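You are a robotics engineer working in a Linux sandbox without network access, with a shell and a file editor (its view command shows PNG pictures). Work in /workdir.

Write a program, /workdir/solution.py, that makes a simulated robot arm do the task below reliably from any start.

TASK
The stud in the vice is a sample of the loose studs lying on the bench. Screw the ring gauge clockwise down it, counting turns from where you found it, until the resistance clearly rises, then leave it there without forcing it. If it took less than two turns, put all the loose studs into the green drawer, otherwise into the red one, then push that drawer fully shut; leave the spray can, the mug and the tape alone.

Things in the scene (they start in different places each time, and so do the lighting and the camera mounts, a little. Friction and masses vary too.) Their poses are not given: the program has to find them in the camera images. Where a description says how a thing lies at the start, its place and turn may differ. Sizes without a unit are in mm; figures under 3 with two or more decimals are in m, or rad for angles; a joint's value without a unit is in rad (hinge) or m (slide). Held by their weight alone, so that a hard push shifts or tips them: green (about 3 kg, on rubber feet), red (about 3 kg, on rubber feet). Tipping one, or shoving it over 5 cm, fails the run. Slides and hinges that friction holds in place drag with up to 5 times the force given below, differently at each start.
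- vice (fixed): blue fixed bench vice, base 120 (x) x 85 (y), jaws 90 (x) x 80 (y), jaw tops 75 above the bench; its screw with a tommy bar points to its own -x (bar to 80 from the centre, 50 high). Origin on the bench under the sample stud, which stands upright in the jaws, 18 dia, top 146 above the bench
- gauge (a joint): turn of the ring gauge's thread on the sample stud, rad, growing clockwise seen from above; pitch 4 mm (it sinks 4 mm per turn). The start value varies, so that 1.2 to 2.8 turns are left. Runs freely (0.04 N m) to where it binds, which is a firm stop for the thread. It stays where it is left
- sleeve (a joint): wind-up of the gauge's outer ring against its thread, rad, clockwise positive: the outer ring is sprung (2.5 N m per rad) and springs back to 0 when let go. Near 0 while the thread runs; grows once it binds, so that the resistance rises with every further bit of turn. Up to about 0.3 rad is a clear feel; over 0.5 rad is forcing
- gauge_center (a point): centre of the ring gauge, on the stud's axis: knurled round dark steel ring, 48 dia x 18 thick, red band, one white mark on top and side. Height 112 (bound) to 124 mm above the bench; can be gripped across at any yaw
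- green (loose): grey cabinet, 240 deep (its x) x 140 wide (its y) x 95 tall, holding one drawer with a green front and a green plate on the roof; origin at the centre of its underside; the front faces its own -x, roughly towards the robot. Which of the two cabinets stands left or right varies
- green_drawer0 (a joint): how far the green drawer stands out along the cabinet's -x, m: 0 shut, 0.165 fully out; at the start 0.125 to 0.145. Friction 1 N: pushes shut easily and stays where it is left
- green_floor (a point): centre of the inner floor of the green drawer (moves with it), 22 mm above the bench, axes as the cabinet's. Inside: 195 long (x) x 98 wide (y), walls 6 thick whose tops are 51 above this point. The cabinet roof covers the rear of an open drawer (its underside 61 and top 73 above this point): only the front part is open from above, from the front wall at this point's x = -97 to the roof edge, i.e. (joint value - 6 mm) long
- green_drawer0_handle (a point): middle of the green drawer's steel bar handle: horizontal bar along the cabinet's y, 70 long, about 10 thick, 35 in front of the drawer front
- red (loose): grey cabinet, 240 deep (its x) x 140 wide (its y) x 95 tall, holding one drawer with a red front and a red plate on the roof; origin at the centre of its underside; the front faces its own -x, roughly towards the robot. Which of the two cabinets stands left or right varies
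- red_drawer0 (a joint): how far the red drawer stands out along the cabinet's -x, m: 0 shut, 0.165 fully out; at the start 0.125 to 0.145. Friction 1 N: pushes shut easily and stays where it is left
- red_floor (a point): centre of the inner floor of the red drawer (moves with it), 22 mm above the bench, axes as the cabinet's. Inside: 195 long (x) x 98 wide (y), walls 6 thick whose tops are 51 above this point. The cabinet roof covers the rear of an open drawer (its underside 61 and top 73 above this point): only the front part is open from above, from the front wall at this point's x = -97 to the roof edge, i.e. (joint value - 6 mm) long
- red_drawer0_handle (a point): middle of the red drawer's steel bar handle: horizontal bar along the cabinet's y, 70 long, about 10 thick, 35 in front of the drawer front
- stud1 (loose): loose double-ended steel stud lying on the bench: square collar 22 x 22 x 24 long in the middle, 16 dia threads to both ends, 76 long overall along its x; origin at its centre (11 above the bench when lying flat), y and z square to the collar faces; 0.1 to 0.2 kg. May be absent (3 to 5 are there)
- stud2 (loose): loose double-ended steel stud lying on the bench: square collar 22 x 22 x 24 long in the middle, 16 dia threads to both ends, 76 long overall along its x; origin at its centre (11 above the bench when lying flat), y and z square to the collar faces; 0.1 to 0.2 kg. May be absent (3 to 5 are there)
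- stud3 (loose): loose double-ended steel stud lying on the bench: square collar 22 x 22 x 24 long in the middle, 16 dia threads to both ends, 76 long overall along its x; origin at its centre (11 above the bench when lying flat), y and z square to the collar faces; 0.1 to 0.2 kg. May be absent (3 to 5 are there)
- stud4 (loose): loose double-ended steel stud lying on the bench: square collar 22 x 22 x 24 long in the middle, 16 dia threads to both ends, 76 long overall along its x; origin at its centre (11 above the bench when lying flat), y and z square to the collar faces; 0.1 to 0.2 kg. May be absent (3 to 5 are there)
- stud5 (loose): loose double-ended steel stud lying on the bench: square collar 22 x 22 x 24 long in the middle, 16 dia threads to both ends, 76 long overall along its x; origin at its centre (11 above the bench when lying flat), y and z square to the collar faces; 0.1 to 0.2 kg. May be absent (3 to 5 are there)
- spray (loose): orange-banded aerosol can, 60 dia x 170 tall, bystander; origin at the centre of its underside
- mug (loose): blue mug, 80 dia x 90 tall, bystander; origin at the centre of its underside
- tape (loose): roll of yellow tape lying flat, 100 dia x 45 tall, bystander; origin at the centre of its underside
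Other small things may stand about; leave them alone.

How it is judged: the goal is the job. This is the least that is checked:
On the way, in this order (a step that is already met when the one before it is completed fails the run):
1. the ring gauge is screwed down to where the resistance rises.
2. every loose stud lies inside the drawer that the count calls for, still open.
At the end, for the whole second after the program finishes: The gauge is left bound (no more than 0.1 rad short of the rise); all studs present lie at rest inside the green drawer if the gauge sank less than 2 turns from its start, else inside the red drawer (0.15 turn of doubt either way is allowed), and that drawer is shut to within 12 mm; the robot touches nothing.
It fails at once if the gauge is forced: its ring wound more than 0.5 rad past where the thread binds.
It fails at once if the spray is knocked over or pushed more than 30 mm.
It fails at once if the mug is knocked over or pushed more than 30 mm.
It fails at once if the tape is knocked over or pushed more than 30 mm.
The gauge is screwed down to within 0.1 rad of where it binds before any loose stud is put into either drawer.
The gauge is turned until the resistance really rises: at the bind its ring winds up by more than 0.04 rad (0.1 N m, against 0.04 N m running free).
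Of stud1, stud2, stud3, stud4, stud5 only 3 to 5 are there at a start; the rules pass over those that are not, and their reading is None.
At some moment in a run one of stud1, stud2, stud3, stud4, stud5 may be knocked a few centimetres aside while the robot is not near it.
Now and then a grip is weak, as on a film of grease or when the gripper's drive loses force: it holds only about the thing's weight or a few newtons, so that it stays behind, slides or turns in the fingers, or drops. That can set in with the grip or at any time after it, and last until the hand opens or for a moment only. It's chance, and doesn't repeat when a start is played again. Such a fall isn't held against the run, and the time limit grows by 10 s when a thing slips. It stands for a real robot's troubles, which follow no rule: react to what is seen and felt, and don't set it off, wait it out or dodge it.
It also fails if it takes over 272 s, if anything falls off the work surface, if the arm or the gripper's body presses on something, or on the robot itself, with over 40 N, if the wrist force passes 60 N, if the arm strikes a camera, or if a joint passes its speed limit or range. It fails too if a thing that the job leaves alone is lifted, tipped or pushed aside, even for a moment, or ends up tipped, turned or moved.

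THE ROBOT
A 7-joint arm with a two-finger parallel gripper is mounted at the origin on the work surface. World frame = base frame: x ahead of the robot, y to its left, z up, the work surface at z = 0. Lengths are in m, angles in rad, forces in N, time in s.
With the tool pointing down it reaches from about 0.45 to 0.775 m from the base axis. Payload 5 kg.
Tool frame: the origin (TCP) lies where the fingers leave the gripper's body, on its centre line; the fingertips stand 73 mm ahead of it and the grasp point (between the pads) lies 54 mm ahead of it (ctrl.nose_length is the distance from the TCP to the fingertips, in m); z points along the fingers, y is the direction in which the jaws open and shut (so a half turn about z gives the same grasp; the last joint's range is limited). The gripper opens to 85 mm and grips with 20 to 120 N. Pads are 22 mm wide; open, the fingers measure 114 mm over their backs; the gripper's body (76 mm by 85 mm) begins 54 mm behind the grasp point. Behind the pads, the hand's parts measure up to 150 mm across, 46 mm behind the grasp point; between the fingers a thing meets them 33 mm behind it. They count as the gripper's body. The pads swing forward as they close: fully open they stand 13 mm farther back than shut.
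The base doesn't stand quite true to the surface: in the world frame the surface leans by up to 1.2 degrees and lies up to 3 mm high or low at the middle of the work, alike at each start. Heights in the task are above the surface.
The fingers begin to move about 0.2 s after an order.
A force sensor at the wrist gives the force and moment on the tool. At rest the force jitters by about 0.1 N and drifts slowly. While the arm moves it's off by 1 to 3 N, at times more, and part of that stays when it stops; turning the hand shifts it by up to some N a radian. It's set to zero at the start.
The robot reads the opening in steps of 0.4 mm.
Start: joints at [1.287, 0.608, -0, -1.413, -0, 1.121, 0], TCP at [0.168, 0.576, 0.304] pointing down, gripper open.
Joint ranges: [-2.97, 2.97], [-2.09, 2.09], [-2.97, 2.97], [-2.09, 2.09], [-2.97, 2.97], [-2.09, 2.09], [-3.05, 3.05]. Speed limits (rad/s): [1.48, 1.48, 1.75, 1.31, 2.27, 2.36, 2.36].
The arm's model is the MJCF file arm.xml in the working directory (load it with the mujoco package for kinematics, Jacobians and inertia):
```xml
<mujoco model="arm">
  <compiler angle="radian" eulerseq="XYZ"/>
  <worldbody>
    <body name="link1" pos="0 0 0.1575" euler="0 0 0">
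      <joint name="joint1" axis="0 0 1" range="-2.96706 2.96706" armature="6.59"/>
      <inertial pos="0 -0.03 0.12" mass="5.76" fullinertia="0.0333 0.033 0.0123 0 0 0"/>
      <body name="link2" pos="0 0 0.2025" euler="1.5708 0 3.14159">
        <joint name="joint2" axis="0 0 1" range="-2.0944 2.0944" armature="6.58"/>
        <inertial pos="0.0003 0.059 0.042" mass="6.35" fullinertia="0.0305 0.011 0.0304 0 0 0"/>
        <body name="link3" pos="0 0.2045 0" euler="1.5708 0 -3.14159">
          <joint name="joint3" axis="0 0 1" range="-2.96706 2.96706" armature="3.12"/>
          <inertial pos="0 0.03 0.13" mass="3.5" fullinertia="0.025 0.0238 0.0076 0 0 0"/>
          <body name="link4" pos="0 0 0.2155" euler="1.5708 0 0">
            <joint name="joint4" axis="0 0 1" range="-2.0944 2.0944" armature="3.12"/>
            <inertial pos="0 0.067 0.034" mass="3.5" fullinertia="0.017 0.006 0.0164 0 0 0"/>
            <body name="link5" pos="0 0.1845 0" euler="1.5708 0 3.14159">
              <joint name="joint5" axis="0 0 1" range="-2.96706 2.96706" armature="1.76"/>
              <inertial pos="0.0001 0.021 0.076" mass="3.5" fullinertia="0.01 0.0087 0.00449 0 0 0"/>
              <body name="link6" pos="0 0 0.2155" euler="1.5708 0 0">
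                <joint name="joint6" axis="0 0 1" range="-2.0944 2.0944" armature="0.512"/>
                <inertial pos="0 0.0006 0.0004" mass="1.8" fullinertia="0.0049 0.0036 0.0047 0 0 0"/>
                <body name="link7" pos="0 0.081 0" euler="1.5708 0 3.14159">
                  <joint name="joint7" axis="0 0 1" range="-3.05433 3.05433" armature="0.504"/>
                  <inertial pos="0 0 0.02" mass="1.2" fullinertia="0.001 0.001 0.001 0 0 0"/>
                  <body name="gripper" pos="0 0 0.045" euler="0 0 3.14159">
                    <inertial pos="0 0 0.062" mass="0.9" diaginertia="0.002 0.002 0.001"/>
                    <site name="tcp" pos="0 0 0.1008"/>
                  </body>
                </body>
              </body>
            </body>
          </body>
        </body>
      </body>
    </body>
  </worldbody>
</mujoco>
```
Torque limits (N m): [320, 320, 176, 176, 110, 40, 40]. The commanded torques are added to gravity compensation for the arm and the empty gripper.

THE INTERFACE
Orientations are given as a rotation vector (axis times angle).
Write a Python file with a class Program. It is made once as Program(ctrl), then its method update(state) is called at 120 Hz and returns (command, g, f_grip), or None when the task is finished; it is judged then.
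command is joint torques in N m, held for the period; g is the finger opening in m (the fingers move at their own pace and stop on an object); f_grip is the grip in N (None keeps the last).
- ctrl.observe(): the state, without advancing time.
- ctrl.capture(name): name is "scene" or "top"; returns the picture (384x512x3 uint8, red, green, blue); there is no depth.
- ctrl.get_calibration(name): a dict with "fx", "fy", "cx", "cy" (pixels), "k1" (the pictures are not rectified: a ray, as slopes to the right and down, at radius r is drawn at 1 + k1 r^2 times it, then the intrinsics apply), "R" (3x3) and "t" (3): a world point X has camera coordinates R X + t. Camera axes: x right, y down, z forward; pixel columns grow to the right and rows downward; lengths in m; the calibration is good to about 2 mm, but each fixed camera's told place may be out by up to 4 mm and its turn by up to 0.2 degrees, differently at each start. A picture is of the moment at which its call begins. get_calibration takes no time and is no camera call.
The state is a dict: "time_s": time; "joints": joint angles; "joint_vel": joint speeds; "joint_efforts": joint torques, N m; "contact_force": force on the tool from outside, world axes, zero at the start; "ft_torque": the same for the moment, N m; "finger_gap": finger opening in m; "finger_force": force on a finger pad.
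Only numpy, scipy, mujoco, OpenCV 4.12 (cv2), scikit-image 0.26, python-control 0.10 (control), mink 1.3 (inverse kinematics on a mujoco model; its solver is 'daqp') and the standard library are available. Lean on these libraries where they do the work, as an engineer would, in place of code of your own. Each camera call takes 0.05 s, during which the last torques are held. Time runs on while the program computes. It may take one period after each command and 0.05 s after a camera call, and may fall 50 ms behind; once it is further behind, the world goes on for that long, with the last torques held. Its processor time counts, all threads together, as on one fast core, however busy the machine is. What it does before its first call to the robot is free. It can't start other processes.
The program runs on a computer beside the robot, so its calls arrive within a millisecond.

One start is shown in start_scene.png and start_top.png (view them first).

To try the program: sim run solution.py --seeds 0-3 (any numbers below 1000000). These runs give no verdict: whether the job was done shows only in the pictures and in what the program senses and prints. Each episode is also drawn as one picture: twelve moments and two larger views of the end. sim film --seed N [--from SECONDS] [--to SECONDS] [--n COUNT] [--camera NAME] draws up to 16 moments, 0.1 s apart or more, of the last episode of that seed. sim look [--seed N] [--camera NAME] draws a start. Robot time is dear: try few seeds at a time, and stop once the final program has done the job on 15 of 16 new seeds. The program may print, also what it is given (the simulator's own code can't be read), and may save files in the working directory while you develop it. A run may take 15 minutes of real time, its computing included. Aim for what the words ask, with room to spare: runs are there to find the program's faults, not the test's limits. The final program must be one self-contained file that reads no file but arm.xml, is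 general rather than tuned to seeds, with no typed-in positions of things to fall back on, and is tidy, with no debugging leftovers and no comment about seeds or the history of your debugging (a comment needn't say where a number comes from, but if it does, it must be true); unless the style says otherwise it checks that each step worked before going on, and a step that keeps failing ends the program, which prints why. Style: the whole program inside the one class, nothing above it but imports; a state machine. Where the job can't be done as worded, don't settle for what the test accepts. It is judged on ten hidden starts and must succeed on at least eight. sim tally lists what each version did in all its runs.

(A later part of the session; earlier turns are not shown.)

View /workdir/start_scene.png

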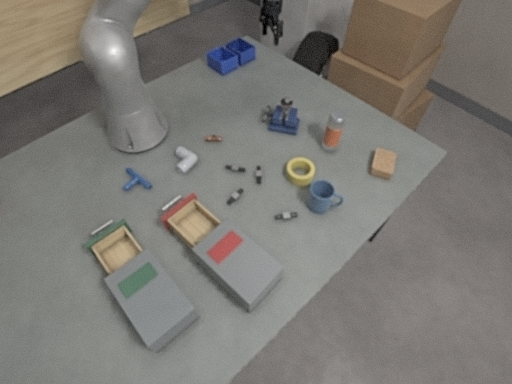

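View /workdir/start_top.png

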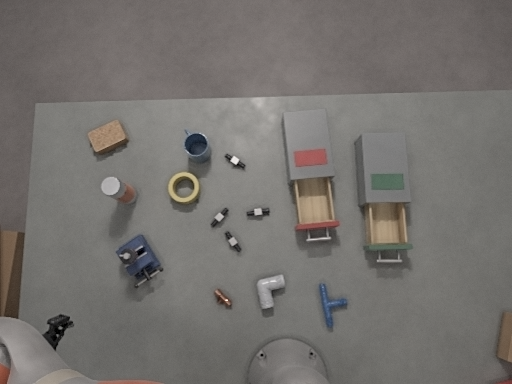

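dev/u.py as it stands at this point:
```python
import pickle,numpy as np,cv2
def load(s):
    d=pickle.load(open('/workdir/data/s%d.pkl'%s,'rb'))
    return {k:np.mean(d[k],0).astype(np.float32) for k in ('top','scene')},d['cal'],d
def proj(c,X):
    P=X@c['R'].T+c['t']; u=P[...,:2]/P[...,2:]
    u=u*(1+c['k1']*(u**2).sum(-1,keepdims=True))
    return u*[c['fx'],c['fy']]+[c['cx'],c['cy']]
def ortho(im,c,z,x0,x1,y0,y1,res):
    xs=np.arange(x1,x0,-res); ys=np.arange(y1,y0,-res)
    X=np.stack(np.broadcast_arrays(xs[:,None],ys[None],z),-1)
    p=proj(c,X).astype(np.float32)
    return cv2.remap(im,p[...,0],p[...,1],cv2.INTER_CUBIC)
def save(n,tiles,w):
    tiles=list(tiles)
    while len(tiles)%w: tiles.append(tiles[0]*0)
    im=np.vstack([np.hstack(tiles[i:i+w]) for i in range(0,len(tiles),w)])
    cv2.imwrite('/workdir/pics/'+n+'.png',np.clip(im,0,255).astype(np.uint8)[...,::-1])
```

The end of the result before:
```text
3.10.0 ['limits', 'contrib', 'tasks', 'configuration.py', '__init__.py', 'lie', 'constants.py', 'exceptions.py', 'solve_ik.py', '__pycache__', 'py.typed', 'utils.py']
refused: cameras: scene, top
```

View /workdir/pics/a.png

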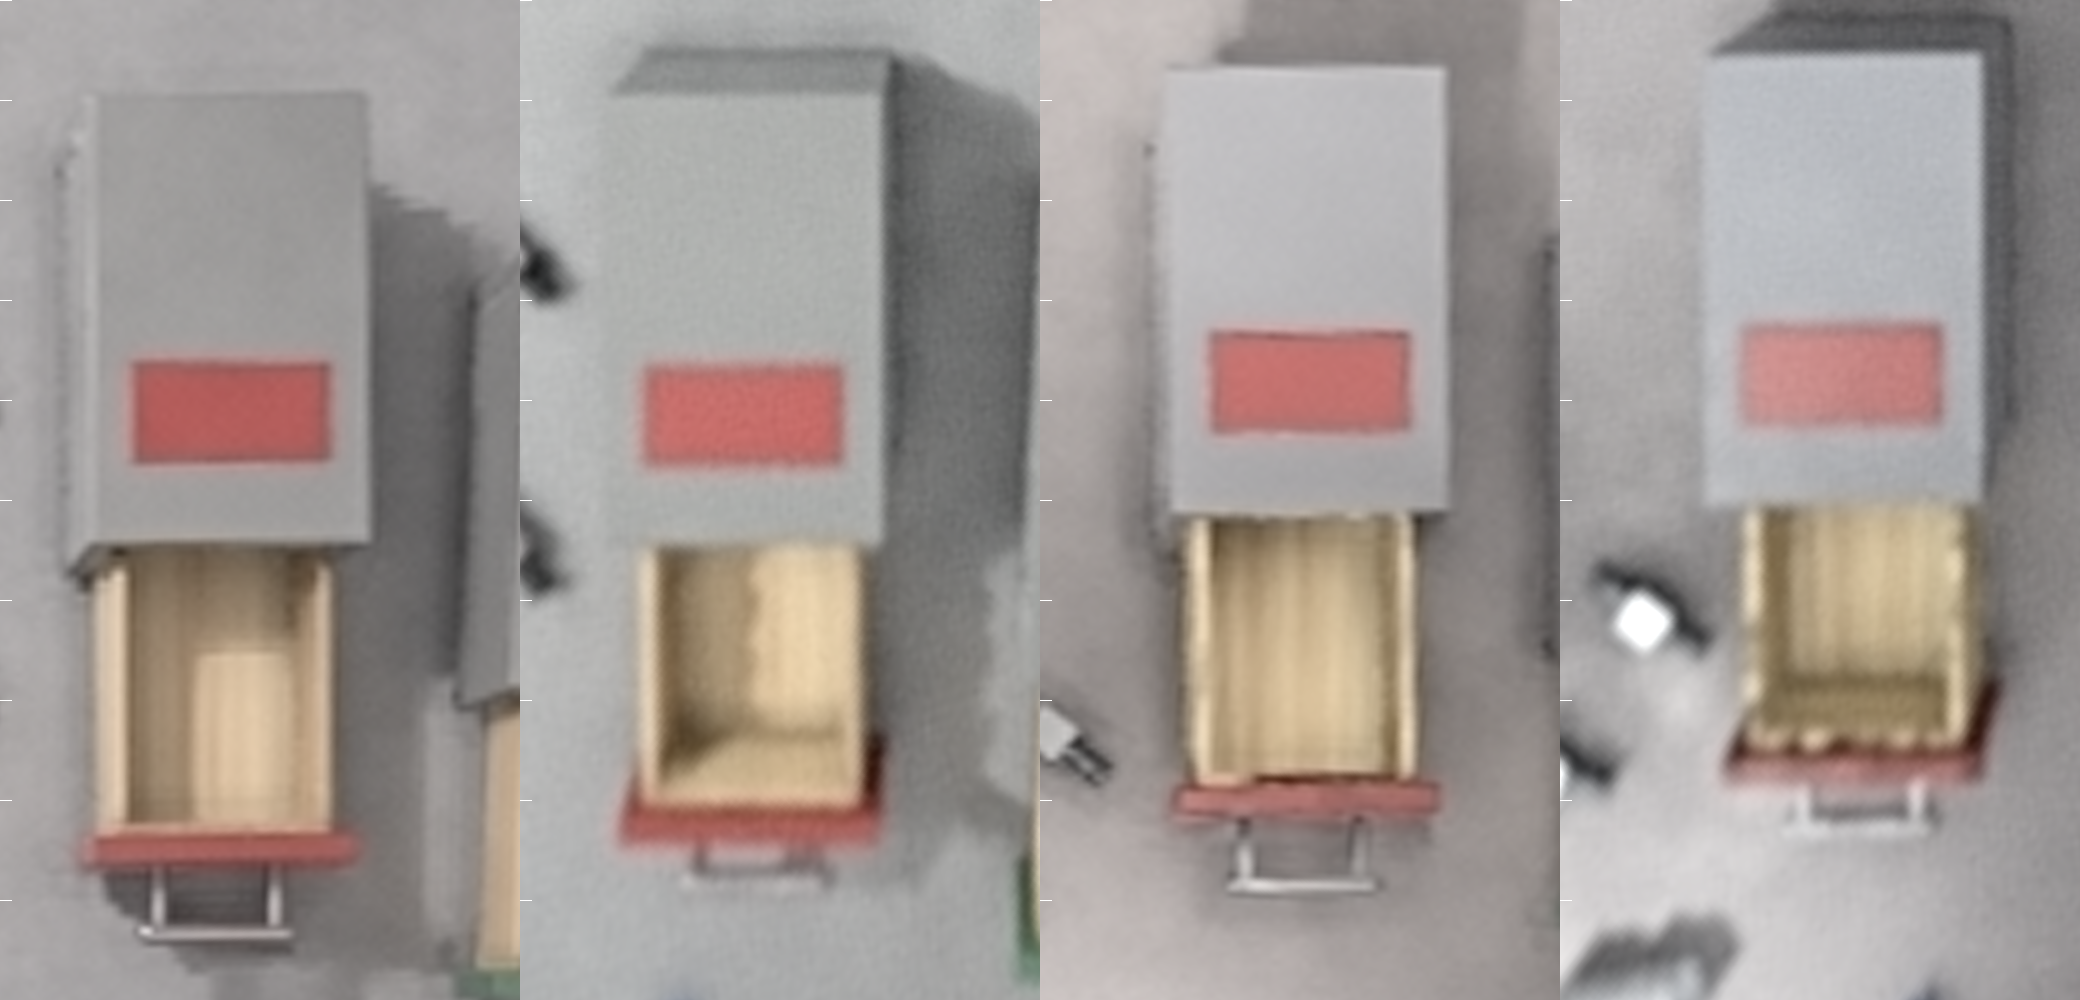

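```bash
cd /workdir/dev; cat > vis.py <<'E'
    # ------------------------------------------------------------------ pictures

    @staticmethod
    def rot2(a):
        return np.array([[np.cos(a), -np.sin(a)], [np.sin(a), np.cos(a)]])

    def bench_z(self, xy):
        """World height of the bench under xy."""
        return self.plane[0] + (np.asarray(xy) - self.MIDDLE) @ self.plane[1:]

    def sample(self, xy, height):
        """Colours in the top picture of the points xy, lying `height` above the bench."""
        cal = self.cal
        z = self.bench_z(xy) + height
        cam = np.concatenate([xy - self.shift, z[..., None]], -1) @ cal["R"].T + cal["t"]
        ray = cam[..., :2] / cam[..., 2:]
        ray *= 1 + cal["k1"] * (ray ** 2).sum(-1, keepdims=True)
        pix = (ray * [cal["fx"], cal["fy"]] + [cal["cx"], cal["cy"]]).astype(np.float32)
        out = cv2.remap(self.image, pix.reshape(-1, pix.shape[-2], 2), None, cv2.INTER_LINEAR,
                        borderMode=cv2.BORDER_REPLICATE)
        return out.reshape(xy.shape[:-1] + (3,))

    def set_image(self, frames):
        """Average the frames and scale the colours so that the bench is (1, 1, 1)."""
        self.image = np.mean(frames, axis=0, dtype=np.float32)
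        self.image /= np.median(self.sample(self.grid[::8, ::8], 0.0), axis=(0, 1))

    @staticmethod
    def tint(rgb, colour):
        """How strongly each pixel shows the colour; 0 or less for grey."""
        r, g, b = np.moveaxis(rgb, -1, 0)
        if colour == "red":
            return np.minimum(r - g, r - 2 * g + b)
        if colour == "green":
            return np.minimum(g - r, 2 * (g - b))
        if colour == "orange":
            return np.minimum(r - g, 3 * (g - b))
        if colour == "yellow":
            return np.minimum(g - b, 2 * g - b - r)
        return np.minimum(b - r, 2 * (b - g))

    def blobs(self, colour, height, level, close=1):
        """Patches of a colour, each with the centre, sides and yaw of its equivalent rectangle."""
        tint = self.tint(self.sample(self.grid, height), colour)
        mask = cv2.morphologyEx((tint > level).astype(np.uint8), cv2.MORPH_CLOSE,
                                np.ones((close, close)))
        labels, _ = ndimage.label(mask)
        found = []
        for number, box in enumerate(ndimage.find_objects(labels), 1):
            inside = labels[box] == number
            if inside.sum() < 50:
                continue
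            strong = inside & (tint[box] > 0.4 * np.percentile(tint[box][inside], 70))
            xy = self.grid[box][ndimage.binary_fill_holes(inside) if close > 1 else strong]
            spread, axes = np.linalg.eigh(np.cov(xy.T))
            found.append(dict(xy=xy.mean(0), sides=np.sqrt(12 * spread), points=xy,
                              yaw=np.arctan2(axes[1, 1], axes[0, 1]),
                              solid=strong.sum() / len(xy)))
        return found

    @staticmethod
    def best_sized(blobs, sides, tolerance):
        """The blob whose short and long side are nearest to `sides`, or None."""
        misfit = [np.abs(b["sides"] - sides).max() for b in blobs]
        return blobs[int(np.argmin(misfit))] if misfit and min(misfit) < tolerance else None

    @staticmethod
    def outline(x0, x1, half_y, height):
        """Points on a level rectangle's edges, as rows of x, y, height and the normal's x, y."""
        along = np.arange(x0 + 0.004, x1 - 0.003, 0.005)
        across = np.arange(0.004 - half_y, half_y - 0.003, 0.005)
        return np.array([(x, y, height, 0, 1) for x in along for y in (-half_y, half_y)]
                        + [(x, y, height, 1, 0) for x in (x0, x1) for y in across])

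    @staticmethod
    def circle(radius, height, count):
        a = np.arange(count) * 2 * np.pi / count
        return np.c_[radius * np.cos(a), radius * np.sin(a), np.full(count, height),
                     np.cos(a), np.sin(a)]

    def edge_strength(self, edges, pose):
        """Mean colour step across the model edges when they stand at pose (x, y, yaw)."""
        turn = self.rot2(pose[2]).T
        xy, step = edges[:, :2] @ turn + pose[:2], 0.002 * edges[:, 3:] @ turn
        a, b = self.sample(np.stack([xy + step, xy - step]), edges[:, 2])
        return np.sqrt(np.linalg.norm(a - b, axis=1) + 0.02).mean()

    @staticmethod
    def maximise(score, guess, steps):
        simplex = np.vstack([guess, guess + np.diag(steps)])
        fit = optimize.minimize(lambda p: -score(p), guess, method="Nelder-Mead", options=dict(
            initial_simplex=simplex, xatol=2e-4, fatol=1e-3, maxfev=200))
        return fit.x, -fit.fun

    def find_cabinet(self, colour):
        """(x, y, yaw, how far out the drawer stands); the origin is mid roof front edge."""
        blobs = self.blobs(colour, self.ROOF, 0.05)
        plate = self.best_sized(blobs, (0.05, 0.10), 0.02)
        if plate is None:
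            return None
        yaw = plate["yaw"] + np.pi / 2
        if np.cos(yaw - np.arctan2(*plate["xy"][::-1])) < 0:
            yaw += np.pi
        yaw = self.wrap(yaw)
        origin = plate["xy"] - self.rot2(yaw) @ (self.PLATE_BACK, 0)
        outs = np.arange(0.0, 0.17, 0.001)
        strip = np.stack(np.broadcast_arrays(-outs[:, None] - self.PANEL / 2,
                                             np.linspace(-0.05, 0.05, 21)), -1)
        tint = self.tint(self.sample(strip @ self.rot2(yaw).T + origin, self.PANEL_TOP), colour)
        profile = ndimage.uniform_filter1d(np.clip(tint, 0, None).mean(1), 15, mode="nearest")
        if profile.max() < 0.03:
            return None
        plate_edges = self.outline(self.PLATE_BACK - 0.025, self.PLATE_BACK + 0.025, 0.05, self.ROOF)
        body = np.vstack([plate_edges, plate_edges, self.outline(0, 0.224, 0.07, self.ROOF)])
        front = self.outline(-self.PANEL, 0, 0.066, self.PANEL_TOP)
        front = np.vstack([front, front])

        def score(p):
            return self.edge_strength(np.vstack([body, front - [p[3], 0, 0, 0, 0]]), p)

        guess = np.r_[origin, yaw, outs[profile.argmax()]]
        return self.maximise(score, guess, [0.001, 0.001, 0.01, 0.002])[0]

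    def find_vice(self):
        """(x, y, yaw) of the vice, with its origin under the sample stud."""
        blobs = [b for b in self.blobs("blue", 0.04, 0.10, close=7)
                 if np.linalg.norm(b["xy"]) > 0.35]
        ring = np.vstack([self.circle(0.024, self.RING_TOP, 48), self.circle(0.009, 0.146, 24)])
        body = np.vstack([self.outline(-0.045, 0.045, 0.04, 0.075),
                          self.outline(-0.06, 0.06, 0.0425, 0.012)])
        rim, jaws = self.circle(0.018, self.RING_TOP, 24)[:, :2], self.circle(0.034, 0, 24)[:, :2]
        offsets = np.mgrid[-0.04:0.041:0.002, -0.04:0.041:0.002].reshape(2, -1).T
        best, best_score = None, 0.0
        for blob in blobs:
            if blob["sides"][0] < 0.07:
                continue
            # The gauge is a dark, grey disc round a bright stud, among blue jaws.
            spots = (blob["xy"] + offsets)[:, None]
            disc = self.sample(spots + rim, self.RING_TOP)
            top = self.sample(spots + rim / 4, 0.146)
            around = self.tint(self.sample(spots + jaws, self.RING_TOP), "blue")
            score = (np.clip(around, 0, 0.3).mean(1)
                     - 2 * np.abs(self.tint(disc, "blue")).mean(1)
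                     + 0.5 * np.clip(top.mean((1, 2)) - np.median(disc.mean(2), 1), -0.5, 0.5))
            score[np.clip(around, 0, 0.3).mean(1) < 0.05] = 0.0
            if score.max() > best_score:
                best, best_score = spots[score.argmax(), 0], score.max()
        self.dbg = best_score
        if best is None:
            return None
        xy = self.maximise(lambda p: self.edge_strength(ring, np.r_[p, 0]), best, [0.001] * 2)[0]
        yaws = np.arctan2(xy[1], xy[0]) + np.arange(-np.pi, np.pi, 0.04)
        bar = np.array([(x, y, 0.05, 1, 0) for x in (-0.077, -0.083)
                        for y in np.linspace(-0.04, 0.04, 17)])
        body = np.vstack([body, bar])
        return np.r_[xy, max(yaws, key=lambda a: self.edge_strength(body, np.r_[xy, a]))]

    def find_mark(self, centre):
        """Direction of the white mark on the gauge's top, or None when it doesn't stand out."""
        angles = np.radians(np.arange(0, 360, 3))
        rays = np.c_[np.cos(angles), np.sin(angles)]
        xy = centre + np.array([0.016, 0.018, 0.020])[:, None, None] * rays
        light = self.sample(xy, self.RING_TOP).mean(2).min(0)
        light = ndimage.gaussian_filter1d(light - np.median(light), 1.5, mode="wrap")
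        peak = light.argmax()
        rival = light[np.abs(self.wrap(angles - angles[peak])) > 0.6].max()
        self.dbg = (light[peak], rival)
        return angles[peak] if light[peak] > max(0.1, 1.5 * rival) else None

    def stud_score(self, pose, floor):
        """Contrast of two dark threads against a collar between them and the ground beside them."""
        xy = self.stud_probes @ self.rot2(pose[2]).T + pose[:2]
        light = np.log(self.sample(xy, floor + self.stud_heights).mean(-1) + 0.05).mean(1)
        return light[2:].mean() - light[:2].mean(), light

    def find_studs(self, floor, region):
        """Poses (x, y, yaw) of the studs lying at height `floor` in the grid cells `region`."""
        box = ndimage.find_objects(ndimage.binary_dilation(region, iterations=25).astype(int))[0]
        grid, region = self.grid[box], region[box]
        light = np.log(self.sample(grid, floor + 0.015).mean(-1) + 0.05)
        yaws = np.arange(18) * np.pi / 18
        match = np.stack([cv2.filter2D(light, -1, kernel) for kernel in self.stud_kernels])
        best = match.max(0)
        peaks = (best == ndimage.maximum_filter(best, 9)) & (best > 0.2) & region
        studs = []
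        for i, j in sorted(np.argwhere(peaks), key=lambda ij: -best[tuple(ij)])[:20]:
            pose = np.r_[grid[i, j], yaws[match[:, i, j].argmax()]]
            if any(np.linalg.norm(pose[:2] - s[:2]) < 0.018 for s in studs):
                continue
            pose = self.maximise(lambda p: self.stud_score(p, floor)[0], pose, [0.001, 0.001, 0.06])[0]
            parts = self.stud_score(pose, floor)[1]
            threads = self.sample(self.stud_probes[:2] @ self.rot2(pose[2]).T + pose[:2], floor + 0.013)
            colour = np.ptp(threads.mean((0, 1)))
            self.dbg.append((pose, best[i,j], parts[2]-parts[:2].max(), np.sort(parts[3:])[2]-parts[:2].max(), colour))
            if parts[2] - parts[:2].max() > 0.3 and np.sort(parts[3:])[2] - parts[:2].max() > 0.2 and colour < 0.12:
                studs.append(pose)
        return studs

    def make_stud_model(self):
        """Sample points of a stud's parts, and one matched filter for each 10 degrees of yaw."""
        def patch(x0, x1, y0, y1):
            return np.mgrid[x0:x1:6j, y0:y1:4j].reshape(2, -1).T / 1000
        thread, side, end = patch(15, 36, -6, 6), patch(15, 36, 11, 16), patch(41, 46, -6, 6)
        collar = patch(-9, 9, -8, 8)
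        self.stud_probes = np.stack([thread, -thread, collar, collar, side, -side, side * [1, -1],
                                     side * [-1, 1], end, -end])
        self.stud_heights = np.array([0.013] * 2 + [0.022] * 2 + [0.010] * 6)[:, None]
        cells = np.moveaxis(np.mgrid[-24:25, -24:25], 0, -1) * self.CELL
        self.stud_kernels = []
        for yaw in np.arange(18) * np.pi / 18:
            x, y = np.moveaxis(np.abs(cells @ self.rot2(yaw)), -1, 0)
            dark = (x > 0.013) & (x < 0.038) & (y < 0.0075)
            collar = (x < 0.011) & (y < 0.010)
            ground = (x > 0.013) & (x < 0.046) & (y < 0.016) & ((x > 0.040) | (y > 0.010))
            kernel = 0.4 * collar / collar.sum() + 0.6 * ground / ground.sum() - dark / dark.sum()
            self.stud_kernels.append(kernel.astype(np.float32))

    @staticmethod
    def wrap(angle, period=2 * np.pi):
        return (angle + period / 2) % period - period / 2
E
cat > tv.py <<'E'
from u import *
import sys,time
from scipy import ndimage,optimize
src='''class V:
    MIDDLE=np.array([.55,0]);CELL=.002;ROOF=.095;PLATE_BACK=.065;PANEL=.016;PANEL_TOP=.079;RING_TOP=.127
'''+open('vis.py').read()
exec(src)
v=V();v.plane=np.zeros(3);v.shift=np.zeros(2);v.grid=np.moveaxis(np.mgrid[.2:.92:.002,-.62:.66:.002],0,-1);v.make_stud_model()
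T=[];U=[]
for s in range(24):
    im,cal,d=load(s);v.cal=cal['top'];v.set_image(d['top'])
    t0=time.process_time()
    cabs={c:v.find_cabinet(c) for c in('red','green')};t1=time.process_time()
    vice=v.find_vice();sc=v.dbg;m=v.find_mark(vice[:2]);md=v.dbg;t2=time.process_time()
    v.dbg=[];st=v.find_studs(0,np.linalg.norm(v.grid,axis=-1)>.3);t3=time.process_time()
    print(s,np.round([t1-t0,t2-t1,t3-t2],2),[c.round(3) for c in cabs.values()],vice.round(3),round(sc,2),np.round(md,2),len(st))
    for a in v.dbg:
        if a[2]>.15 and a[3]>.05: print('     ',a[0].round(3),np.round(a[1:],2))
    big=cv2.resize(im['top'],None,fx=4,fy=4,interpolation=cv2.INTER_CUBIC)*1.2
    def dr(e,p,col):
        X=np.c_[e[:,:2]@v.rot2(p[2]).T+p[:2],e[:,2]]
        for q in (proj(v.cal,X)+.5)*4-.5: cv2.circle(big,tuple(int(round(a)) for a in q),1,col,-1)
    for c in cabs.values():
        dr(v.outline(0,.224,.07,.095),c,(0,255,255));dr(v.outline(-c[3]-.016,-c[3],.066,.079),c,(0,255,255));dr(v.outline(-c[3]+.006,0,.049,.073),c,(0,0,255))
    dr(v.circle(.024,.127,20),vice,(255,255,0));dr(v.outline(-.045,.045,.04,.075),vice,(255,0,0));dr(v.outline(-.083,-.077,.045,.05),vice,(255,0,0))
    if m is not None: dr(np.array([[.028,0,.127],[.03,0,.127],[.032,0,.127]]),np.r_[vice[:2],m],(0,255,0))
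    for p in st: dr(v.outline(-.038,.038,.011,.013),p,(0,255,0))
    p=(proj(v.cal,np.array([.56,.02,0]))*4).astype(int)
    T.append(big[p[1]-330:p[1]+330,p[0]-650:p[0]+700])
for k in range(4): save('v%d'%k,T[6*k:6*k+6],2)
E
python tv.py
```

```text
0 [0.08 0.06 0.32] [array([ 0.619, -0.08 , -0.083,  0.129]), array([ 0.581, -0.315,  0.033,  0.14 ])] [ 0.349  0.355 -0.588] 0.36 [0.41 0.13] 4
      [ 0.668  0.062 -0.002] [0.72 0.74 0.63 0.01]
      [0.44  0.099 2.569] [0.65 0.79 0.59 0.01]
      [0.415 0.228 1.099] [0.61 0.79 0.42 0.01]
      [0.584 0.14  0.751] [0.49 0.52 0.38 0.01]
      [0.309 0.347 0.055] [0.41 0.19 0.12 0.12]
      [0.316 0.372 2.224] [0.4  0.33 0.18 0.12]
      [0.588 0.302 1.576] [0.38 0.47 0.2  0.14]
      [0.683 0.308 0.403] [0.33 0.38 0.17 0.03]
      [0.651 0.321 2.075] [0.32 0.53 0.07 0.18]
1 [0.06 0.06 0.31] [array([ 0.604, -0.096,  0.016,  0.134]), array([ 0.545, -0.306, -0.009,  0.132])] [0.342 0.37  0.443] 0.31 [0.81 0.12] 5
      [0.434 0.254 0.042] [0.59 0.66 0.39 0.01]
      [0.668 0.153 2.505] [0.54 0.77 0.46 0.01]
      [0.613 0.3   1.888] [0.49 0.63 0.38 0.01]
      [0.418 0.09  1.291] [0.48 0.68 0.42 0.02]
      [0.503 0.033 0.954] [0.44 0.65 0.29 0.01]
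      [0.316 0.337 2.737] [0.41 0.55 0.22 0.17]
      [0.247 0.205 0.143] [0.32 0.17 0.14 0.1 ]
      [0.341 0.344 1.183] [0.32 0.44 0.22 0.15]
      [0.696 0.398 0.02 ] [0.31 0.38 0.13 0.16]
      [0.324 0.353 0.239] [0.29 0.5  0.11 0.24]
      [0.728 0.331 2.265] [0.29 0.44 0.07 0.13]
      [ 0.587 -0.048  2.564] [0.28 0.28 0.08 0.14]
2 [0.06 0.05 0.29] [array([ 0.574, -0.208, -0.057,  0.138]), array([ 0.494, -0.38 , -0.066,  0.134])] [0.784 0.302 1.466] 0.06 [0.03 0.03] 7
      [0.528 0.051 1.299] [0.67 0.78 0.64 0.01]
      [0.661 0.033 1.246] [0.65 0.73 0.6  0.01]
      [0.539 0.208 0.323] [0.63 0.77 0.51 0.01]
      [0.62  0.294 1.55 ] [0.54 0.55 0.1  0.13]
      [0.449 0.063 2.914] [0.51 0.49 0.49 0.01]
      [0.801 0.526 0.   ] [0.48 0.53 0.38 0.15]
      [0.558 0.321 0.874] [0.48 0.53 0.08 0.16]
      [0.497 0.045 2.624] [0.48 0.57 0.41 0.01]
      [0.573 0.239 1.215] [0.44 0.33 0.33 0.04]
      [0.422 0.27  2.242] [0.41 0.41 0.14 0.09]
      [0.503 0.067 0.158] [0.41 0.51 0.35 0.01]
3 [0.06 0.06 0.3 ] [array([ 0.589, -0.174,  0.003,  0.144]), array([ 0.513, -0.384, -0.045,  0.139])] [ 0.497  0.214 -0.015] 0.38 [0.74 0.06] 8
      [0.594 0.14  1.491] [0.82 0.86 0.69 0.01]
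      [0.411 0.136 0.025] [0.78 0.79 0.53 0.  ]
      [ 0.55 -0.03  0.64] [0.73 0.78 0.66 0.01]
      [0.491 0.067 2.058] [0.7  0.83 0.7  0.01]
      [ 0.706 -0.028  0.791] [0.67 0.72 0.62 0.01]
      [0.462 0.111 2.249] [0.49 0.69 0.31 0.01]
      [0.638 0.288 1.014] [0.47 0.64 0.21 0.11]
      [0.594 0.332 0.609] [0.47 0.68 0.29 0.13]
      [0.433 0.162 1.649] [0.43 0.44 0.34 0.03]
      [0.724 0.218 2.9  ] [0.43 0.33 0.19 0.15]
      [0.632 0.327 2.351] [0.39 0.23 0.23 0.16]
      [ 0.57   0.169 -0.199] [0.37 0.37 0.11 0.12]
4 [0.05 0.05 0.29] [array([ 0.613, -0.103, -0.003,  0.132]), array([ 0.559, -0.298, -0.048,  0.144])] [ 0.569  0.363 -0.814] 0.36 [0.55 0.05] 7
      [0.691 0.096 2.418] [0.77 0.82 0.68 0.01]
      [0.609 0.174 2.825] [0.71 0.8  0.62 0.  ]
      [0.503 0.088 2.723] [0.71 0.82 0.62 0.  ]
      [0.648 0.04  2.216] [0.67 0.77 0.58 0.  ]
      [0.444 0.198 1.961] [0.54 0.65 0.37 0.  ]
      [0.657 0.136 2.152] [0.48 0.38 0.27 0.01]
      [0.541 0.386 2.319] [0.48 0.43 0.35 0.1 ]
      [ 0.672 -0.004  1.954] [0.39 0.23 0.06 0.01]
      [0.655 0.084 0.957] [0.37 0.5  0.17 0.01]
      [ 0.538  0.365 -0.106] [0.36 0.31 0.21 0.13]
5 [0.06 0.05 0.31] [array([ 0.576, -0.32 , -0.041,  0.142]), array([ 0.61 , -0.07 , -0.077,  0.142])] [ 0.562  0.331 -0.089] 0.36 [0.83 0.16] 5
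      [0.539 0.177 1.513] [0.69 0.77 0.67 0.01]
      [0.67  0.15  1.046] [0.6  0.68 0.49 0.01]
      [0.481 0.064 0.411] [0.56 0.64 0.53 0.01]
      [0.61  0.09  0.808] [0.54 0.64 0.44 0.01]
      [0.601 0.447 1.385] [0.47 0.57 0.18 0.19]
      [0.653 0.508 1.295] [0.45 0.68 0.14 0.14]
      [0.541 0.228 1.563] [0.41 0.3  0.14 0.01]
      [0.665 0.447 1.834] [0.38 0.53 0.06 0.2 ]
      [0.603 0.387 1.511] [0.38 0.38 0.37 0.01]
      [0.647 0.116 0.514] [0.35 0.17 0.31 0.01]
6 [0.06 0.06 0.3 ] [array([ 0.563, -0.382,  0.068,  0.141]), array([ 0.583, -0.189, -0.021,  0.143])] [0.362 0.327 0.354] 0.37 [0.64 0.08] 5
      [0.565 0.248 0.548] [0.63 0.76 0.53 0.01]
      [0.593 0.105 0.411] [0.59 0.73 0.51 0.01]
      [0.617 0.205 1.023] [0.51 0.61 0.37 0.01]
      [0.667 0.007 1.5  ] [0.44 0.58 0.28 0.02]
      [0.609 0.244 2.46 ] [0.35 0.35 0.25 0.  ]
      [0.375 0.331 1.475] [0.33 0.24 0.24 0.09]
      [0.325 0.325 0.461] [0.31 0.22 0.09 0.07]
      [0.328 0.302 2.511] [0.29 0.19 0.18 0.13]
      [0.319 0.353 0.388] [0.27 0.16 0.16 0.09]
7 [0.06 0.05 0.29] [array([ 0.577, -0.179, -0.031,  0.135]), array([ 0.558, -0.385,  0.055,  0.134])] [ 0.457  0.322 -0.487] 0.38 [0.77 0.07] 7
      [ 0.654 -0.003  0.064] [0.83 0.85 0.54 0.01]
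      [0.642 0.069 0.601] [0.77 0.94 0.58 0.01]
      [0.387 0.259 2.502] [0.71 0.97 0.5  0.01]
      [0.456 0.081 1.591] [0.67 0.62 0.54 0.01]
      [0.493 0.157 2.166] [0.63 0.84 0.61 0.01]
      [0.479 0.121 0.555] [0.52 0.56 0.37 0.01]
      [0.628 0.024 1.769] [0.5  0.6  0.28 0.01]
      [0.584 0.342 0.007] [0.47 0.54 0.11 0.12]
      [0.456 0.293 1.836] [0.44 0.22 0.19 0.1 ]
      [0.604 0.28  0.558] [0.42 0.51 0.07 0.13]
      [0.425 0.31  0.157] [0.41 0.17 0.19 0.1 ]
      [0.427 0.333 2.478] [0.4  0.43 0.18 0.1 ]
      [0.788 0.228 2.14 ] [0.38 0.19 0.11 0.17]
8 [0.06 0.06 0.3 ] [array([ 0.547, -0.337, -0.036,  0.134]), array([ 0.6  , -0.128, -0.017,  0.142])] [0.455 0.417 0.24 ] 0.38 [0.73 0.04] 3
      [0.553 0.029 0.761] [0.8  1.   0.72 0.01]
      [0.704 0.034 2.538] [0.75 0.92 0.49 0.01]
      [0.453 0.066 0.849] [0.71 0.81 0.56 0.  ]
      [ 0.515 -0.005  0.658] [0.47 0.2  0.1  0.  ]
      [ 0.43   0.414 -0.115] [0.43 0.47 0.33 0.13]
      [0.463 0.454 0.776] [0.43 0.52 0.16 0.08]
      [0.471 0.429 1.257] [0.43 0.21 0.3  0.1 ]
      [0.651 0.34  0.664] [0.41 0.41 0.11 0.14]
      [0.435 0.398 0.419] [0.4  0.29 0.23 0.18]
      [0.456 0.441 1.831] [0.38 0.22 0.22 0.04]
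      [0.594 0.378 1.264] [0.36 0.35 0.1  0.14]
9 [0.05 0.05 0.28] [array([ 0.514, -0.353, -0.065,  0.141]), array([ 0.581, -0.165,  0.068,  0.145])] [0.399 0.357 0.429] 0.33 [0.62 0.18] 7
      [0.54  0.219 2.104] [0.77 0.88 0.65 0.01]
      [ 0.555  0.064 -0.048] [0.69 0.82 0.65 0.01]
      [0.582 0.289 1.335] [0.67 0.76 0.5  0.01]
      [0.554 0.253 0.463] [0.55 0.53 0.34 0.  ]
      [0.627 0.132 0.915] [0.53 0.65 0.42 0.01]
      [0.381 0.34  0.193] [0.44 0.5  0.27 0.14]
      [0.597 0.086 0.934] [0.43 0.52 0.29 0.  ]
      [0.562 0.223 1.22 ] [0.4  0.36 0.22 0.  ]
      [0.372 0.353 0.768] [0.39 0.26 0.13 0.11]
      [0.648 0.341 1.522] [0.36 0.49 0.19 0.18]
      [0.713 0.357 2.064] [0.35 0.53 0.14 0.22]
      [0.381 0.323 2.691] [0.33 0.4  0.18 0.14]
10 [0.05 0.05 0.29] [array([ 0.588, -0.162, -0.025,  0.144]), array([ 0.541, -0.404,  0.061,  0.142])] [ 0.367  0.227 -0.586] 0.37 [0.6  0.07] 4
      [0.707 0.042 2.174] [0.57 0.65 0.56 0.01]
      [0.477 0.138 1.54 ] [0.55 0.63 0.42 0.  ]
      [ 0.543 -0.008  2.303] [0.54 0.65 0.43 0.  ]
      [0.365 0.237 0.996] [0.37 0.21 0.21 0.06]
      [0.332 0.249 2.365] [0.31 0.39 0.2  0.05]
      [0.582 0.282 0.759] [0.29 0.3  0.05 0.13]
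      [0.585 0.3   0.305] [0.28 0.25 0.09 0.12]
      [0.592 0.259 1.414] [0.28 0.26 0.06 0.13]
      [0.663 0.287 2.413] [0.27 0.42 0.09 0.18]
      [ 0.571 -0.116  2.451] [0.27 0.26 0.08 0.13]
      [0.611 0.245 1.986] [0.27 0.4  0.12 0.12]
      [0.316 0.298 1.197] [0.27 0.25 0.14 0.02]
11 [0.06 0.05 0.3 ] [array([ 0.626, -0.272,  0.013,  0.141]), array([ 0.598, -0.086, -0.051,  0.127])] [ 0.388  0.362 -0.552] 0.35 [0.51 0.06] 6
      [0.668 0.153 1.071] [0.73 0.87 0.61 0.  ]
      [0.468 0.143 2.117] [0.58 0.71 0.51 0.01]
      [0.628 0.057 1.691] [0.57 0.7  0.4  0.01]
      [0.644 0.107 1.096] [0.56 0.49 0.38 0.01]
      [0.351 0.352 0.085] [0.37 0.24 0.24 0.1 ]
      [0.649 0.268 0.308] [0.37 0.42 0.14 0.15]
      [0.405 0.345 2.798] [0.35 0.19 0.05 0.15]
      [0.644 0.01  2.023] [0.33 0.3  0.22 0.  ]
      [0.619 0.004 1.116] [0.32 0.4  0.22 0.01]
      [0.34  0.366 1.739] [0.3  0.16 0.08 0.09]
12 [0.06 0.06 0.3 ] [array([ 0.594, -0.154,  0.003,  0.133]), array([ 0.543, -0.364, -0.055,  0.13 ])] [ 0.456  0.368 -0.383] 0.35 [0.43 0.04] 6
      [0.612 0.153 2.175] [0.7  0.86 0.54 0.01]
      [ 0.433  0.132 -0.123] [0.66 0.8  0.52 0.01]
      [0.348 0.249 0.215] [0.63 0.75 0.43 0.01]
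      [ 0.62  -0.011  2.911] [0.58 0.94 0.25 0.01]
      [0.424 0.374 2.68 ] [0.49 0.47 0.42 0.1 ]
      [0.465 0.394 1.195] [0.45 0.5  0.17 0.03]
      [0.603 0.333 1.51 ] [0.41 0.68 0.26 0.12]
      [0.544 0.305 2.251] [0.41 0.56 0.21 0.11]
      [0.425 0.407 0.706] [0.39 0.16 0.12 0.12]
      [ 0.578 -0.112  2.47 ] [0.37 0.53 0.24 0.15]
      [ 0.409 -0.4    2.814] [0.37 0.46 0.07 0.12]
      [0.298 0.237 0.263] [0.36 0.22 0.1  0.02]
13 [0.06 0.04 0.31] [array([ 0.606, -0.122,  0.049,  0.134]), array([ 0.55 , -0.329, -0.076,  0.141])] [0.784 0.248 1.325] 0.04 [0.04 0.03] 4
      [0.332 0.296 2.879] [0.62 0.97 0.49 0.01]
      [0.551 0.161 2.001] [0.58 0.79 0.45 0.01]
      [ 0.57  -0.008  0.033] [0.55 0.71 0.45 0.01]
      [0.664 0.055 1.855] [0.54 0.73 0.5  0.01]
      [0.716 0.385 1.072] [0.37 0.43 0.14 0.17]
      [0.782 0.37  1.561] [0.34 0.47 0.17 0.18]
      [0.549 0.338 2.171] [0.33 0.16 0.21 0.08]
      [0.514 0.349 0.397] [0.32 0.37 0.15 0.08]
      [0.789 0.53  2.609] [0.31 0.45 0.29 0.13]
      [ 0.598 -0.033  1.803] [0.29 0.17 0.16 0.02]
      [0.754 0.576 1.993] [0.28 0.19 0.43 0.19]
14 [0.05 0.06 0.29] [array([ 0.545, -0.324, -0.067,  0.136]), array([ 0.62 , -0.049,  0.037,  0.131])] [0.499 0.404 0.54 ] 0.34 [0.58 0.07] 8
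      [0.436 0.224 1.197] [0.75 0.87 0.68 0.01]
      [0.467 0.138 0.793] [0.73 0.9  0.65 0.01]
      [0.533 0.075 0.502] [0.71 0.88 0.56 0.01]
      [0.525 0.257 2.87 ] [0.71 0.85 0.54 0.  ]
      [0.616 0.136 0.114] [0.7  0.87 0.54 0.01]
      [0.473 0.256 0.281] [0.56 0.67 0.44 0.01]
      [0.507 0.418 2.082] [0.54 0.51 0.51 0.1 ]
      [0.569 0.109 1.022] [0.5  0.59 0.43 0.  ]
      [0.491 0.387 0.381] [0.43 0.39 0.2  0.2 ]
      [0.507 0.037 1.429] [0.41 0.47 0.1  0.02]
      [0.588 0.317 2.886] [0.4  0.56 0.18 0.12]
      [0.75  0.571 1.999] [0.37 0.28 0.28 0.18]
      [0.439 0.176 2.121] [0.37 0.3  0.07 0.01]
      [0.566 0.269 0.805] [0.36 0.2  0.09 0.05]
15 [0.06 0.05 0.28] [array([ 0.554, -0.37 ,  0.057,  0.142]), array([ 0.596, -0.139, -0.015,  0.123])] [ 0.4    0.351 -0.581] 0.34 [0.53 0.1 ] 6
      [0.702 0.018 1.987] [0.68 0.97 0.44 0.  ]
      [0.439 0.007 1.716] [0.63 0.9  0.43 0.  ]
      [0.519 0.093 2.421] [0.63 0.87 0.43 0.  ]
      [0.539 0.011 2.975] [0.6  0.82 0.34 0.  ]
      [0.43  0.229 0.159] [0.55 0.79 0.39 0.  ]
      [ 0.409 -0.422  2.953] [0.37 0.26 0.11 0.14]
      [0.565 0.318 2.615] [0.36 0.45 0.12 0.11]
      [0.529 0.045 1.258] [0.35 0.39 0.17 0.  ]
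      [0.395 0.377 1.409] [0.33 0.28 0.28 0.05]
      [0.385 0.361 1.458] [0.33 0.27 0.24 0.08]
      [ 0.454 -0.041  1.958] [0.33 0.32 0.3  0.01]
      [ 0.474 -0.176  2.659] [0.32 0.37 0.09 0.1 ]
      [ 0.733 -0.022  2.431] [0.31 0.23 0.16 0.  ]
      [0.359 0.36  2.574] [0.3  0.28 0.14 0.08]
16 [0.06 0.06 0.3 ] [array([ 0.61 , -0.091,  0.033,  0.146]), array([ 0.55 , -0.325,  0.06 ,  0.147])] [0.458 0.373 0.142] 0.37 [0.78 0.04] 5
      [0.579 0.186 1.771] [0.85 0.98 0.77 0.  ]
      [0.684 0.092 1.625] [0.83 1.04 0.7  0.01]
      [0.449 0.135 2.456] [0.73 0.79 0.69 0.  ]
      [0.55 0.02 2.63] [0.56 0.73 0.31 0.01]
      [ 0.422  0.401 -0.021] [0.43 0.4  0.25 0.11]
      [0.46  0.382 1.861] [0.42 0.28 0.26 0.15]
      [0.467 0.409 0.758] [0.39 0.4  0.21 0.13]
      [0.667 0.051 0.725] [0.37 0.18 0.08 0.01]
      [ 0.587 -0.009  2.207] [0.36 0.22 0.27 0.03]
17 [0.06 0.06 0.28] [array([ 0.523, -0.421,  0.024,  0.127]), array([ 0.576, -0.178,  0.021,  0.142])] [0.429 0.426 0.281] 0.3 [0.6  0.21] 5
      [0.564 0.286 2.801] [0.56 0.63 0.56 0.01]
      [0.539 0.074 1.506] [0.54 0.54 0.54 0.01]
      [0.421 0.107 2.317] [0.52 0.59 0.45 0.01]
      [ 0.597 -0.01   1.123] [0.5  0.54 0.52 0.01]
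      [0.404 0.417 0.115] [0.44 0.54 0.2  0.08]
      [0.456 0.412 2.811] [0.34 0.15 0.15 0.08]
      [0.645 0.309 1.526] [0.33 0.37 0.15 0.15]
      [0.613 0.283 0.17 ] [0.32 0.24 0.08 0.06]
      [0.42  0.399 0.972] [0.32 0.35 0.16 0.07]
18 [0.05 0.05 0.3 ] [array([ 0.516, -0.396,  0.044,  0.126]), array([ 0.606, -0.183,  0.011,  0.146])] [ 0.468  0.408 -0.185] 0.33 [0.69 0.04] 6
      [ 0.537 -0.001  0.358] [0.69 0.9  0.53 0.01]
      [0.47  0.279 1.096] [0.68 0.77 0.47 0.01]
      [0.42  0.182 2.483] [0.67 0.85 0.52 0.01]
      [0.589 0.088 2.764] [0.65 0.82 0.41 0.01]
      [0.511 0.124 1.171] [0.53 0.75 0.4  0.01]
      [0.442 0.418 2.61 ] [0.48 0.28 0.09 0.14]
      [0.54  0.099 3.037] [0.34 0.29 0.23 0.01]
      [0.628 0.299 0.556] [0.32 0.3  0.05 0.15]
      [0.548 0.117 2.322] [0.32 0.3  0.22 0.01]
19 [0.06 0.06 0.31] [array([ 0.514, -0.359,  0.005,  0.136]), array([ 0.597, -0.138,  0.008,  0.14 ])] [ 0.399  0.46  -0.045] 0.37 [0.61 0.02] 5
      [0.534 0.018 1.646] [0.61 0.77 0.5  0.  ]
      [0.447 0.092 1.255] [0.6  0.71 0.49 0.  ]
      [0.657 0.125 2.53 ] [0.51 0.71 0.32 0.01]
      [0.458 0.256 2.851] [0.46 0.59 0.35 0.  ]
      [0.409 0.473 1.207] [0.33 0.33 0.24 0.12]
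      [ 0.364  0.486 -0.077] [0.32 0.26 0.22 0.05]
      [0.582 0.33  2.074] [0.29 0.3  0.09 0.13]
      [0.367 0.503 0.599] [0.28 0.28 0.16 0.09]
      [ 0.37  -0.398  2.982] [0.28 0.23 0.07 0.13]
20 [0.06 0.06 0.29] [array([ 0.546, -0.37 , -0.027,  0.144]), array([ 0.578, -0.162,  0.086,  0.128])] [0.511 0.433 0.122] 0.37 [0.66 0.03] 8
      [ 0.546 -0.005  2.977] [0.73 0.91 0.64 0.  ]
      [0.516 0.449 1.816] [0.72 0.37 0.28 0.08]
      [0.502 0.058 0.757] [0.7  0.83 0.59 0.  ]
      [ 0.503 -0.057  2.819] [0.64 0.88 0.48 0.  ]
      [0.563 0.154 2.595] [0.6  0.77 0.48 0.  ]
      [0.49  0.428 0.049] [0.53 0.39 0.23 0.16]
      [0.545 0.43  0.04 ] [0.51 0.16 0.12 0.12]
      [0.505 0.019 2.288] [0.51 0.5  0.35 0.  ]
      [ 0.502 -0.025  0.914] [0.45 0.58 0.29 0.  ]
      [ 0.524 -0.032  1.502] [0.44 0.54 0.28 0.  ]
      [0.673 0.308 0.546] [0.39 0.32 0.09 0.16]
      [ 0.546 -0.084  2.375] [0.37 0.23 0.27 0.03]
      [0.626 0.357 1.046] [0.35 0.46 0.17 0.15]
21 [0.06 0.05 0.29] [array([ 0.516, -0.355,  0.031,  0.138]), array([ 0.606, -0.129, -0.064,  0.141])] [ 0.338  0.379 -0.179] 0.34 [0.48 0.06] 4
      [0.478 0.253 0.06 ] [0.63 0.74 0.46 0.01]
      [ 0.673  0.018 -0.02 ] [0.61 0.69 0.43 0.01]
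      [0.581 0.132 1.37 ] [0.58 0.8  0.47 0.01]
      [0.432 0.106 1.951] [0.52 0.67 0.43 0.01]
      [0.554 0.378 0.178] [0.37 0.47 0.17 0.12]
      [0.582 0.318 0.623] [0.36 0.42 0.12 0.13]
      [0.304 0.425 0.196] [0.35 0.2  0.25 0.06]
      [0.311 0.356 0.49 ] [0.32 0.3  0.24 0.08]
      [0.325 0.379 1.855] [0.31 0.16 0.16 0.07]
      [0.594 0.398 0.779] [0.29 0.3  0.15 0.11]
      [0.35  0.352 2.341] [0.28 0.2  0.15 0.11]
22 [0.06 0.06 0.29] [array([ 0.495, -0.328, -0.064,  0.141]), array([ 0.578, -0.165,  0.056,  0.129])] [0.467 0.377 0.298] 0.35 [0.61 0.12] 7
      [0.601 0.078 1.008] [0.67 0.87 0.45 0.01]
      [0.61  0.266 1.148] [0.66 0.81 0.49 0.01]
      [0.336 0.248 1.917] [0.6  0.79 0.31 0.01]
      [0.52  0.157 2.31 ] [0.58 0.79 0.41 0.01]
      [ 0.51  -0.024  2.614] [0.56 0.73 0.38 0.01]
      [0.652 0.346 0.482] [0.44 0.72 0.11 0.17]
      [0.635 0.306 0.869] [0.43 0.22 0.23 0.07]
      [0.469 0.355 1.036] [0.43 0.37 0.23 0.12]
      [ 0.607 -0.253  2.753] [0.42 0.33 0.25 0.01]
      [0.62  0.316 1.533] [0.41 0.27 0.3  0.08]
      [0.626 0.394 0.364] [0.4  0.61 0.15 0.14]
      [0.736 0.22  0.494] [0.38 0.31 0.05 0.14]
      [0.452 0.336 0.27 ] [0.37 0.25 0.25 0.14]
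23 [0.06 0.05 0.27] [array([ 0.565, -0.197, -0.028,  0.132]), array([ 0.57 , -0.382, -0.043,  0.13 ])] [ 0.355  0.262 -0.225] 0.36 [0.64 0.03] 4
      [0.665 0.184 1.69 ] [0.8  0.98 0.65 0.01]
      [ 0.572 -0.059  1.932] [0.72 0.96 0.5  0.02]
      [0.449 0.145 1.232] [0.69 0.84 0.51 0.02]
      [0.356 0.281 1.344] [0.45 0.45 0.15 0.04]
      [ 0.6   -0.101  2.454] [0.43 0.46 0.38 0.01]
      [0.601 0.298 2.993] [0.41 0.56 0.27 0.13]
      [0.341 0.262 1.712] [0.39 0.18 0.18 0.1 ]
      [0.75  0.612 1.242] [0.39 0.35 0.17 0.12]
      [ 0.575 -0.109  1.442] [0.38 0.32 0.18 0.01]
      [ 0.385 -0.21   0.943] [0.37 0.29 0.13 0.02]
```

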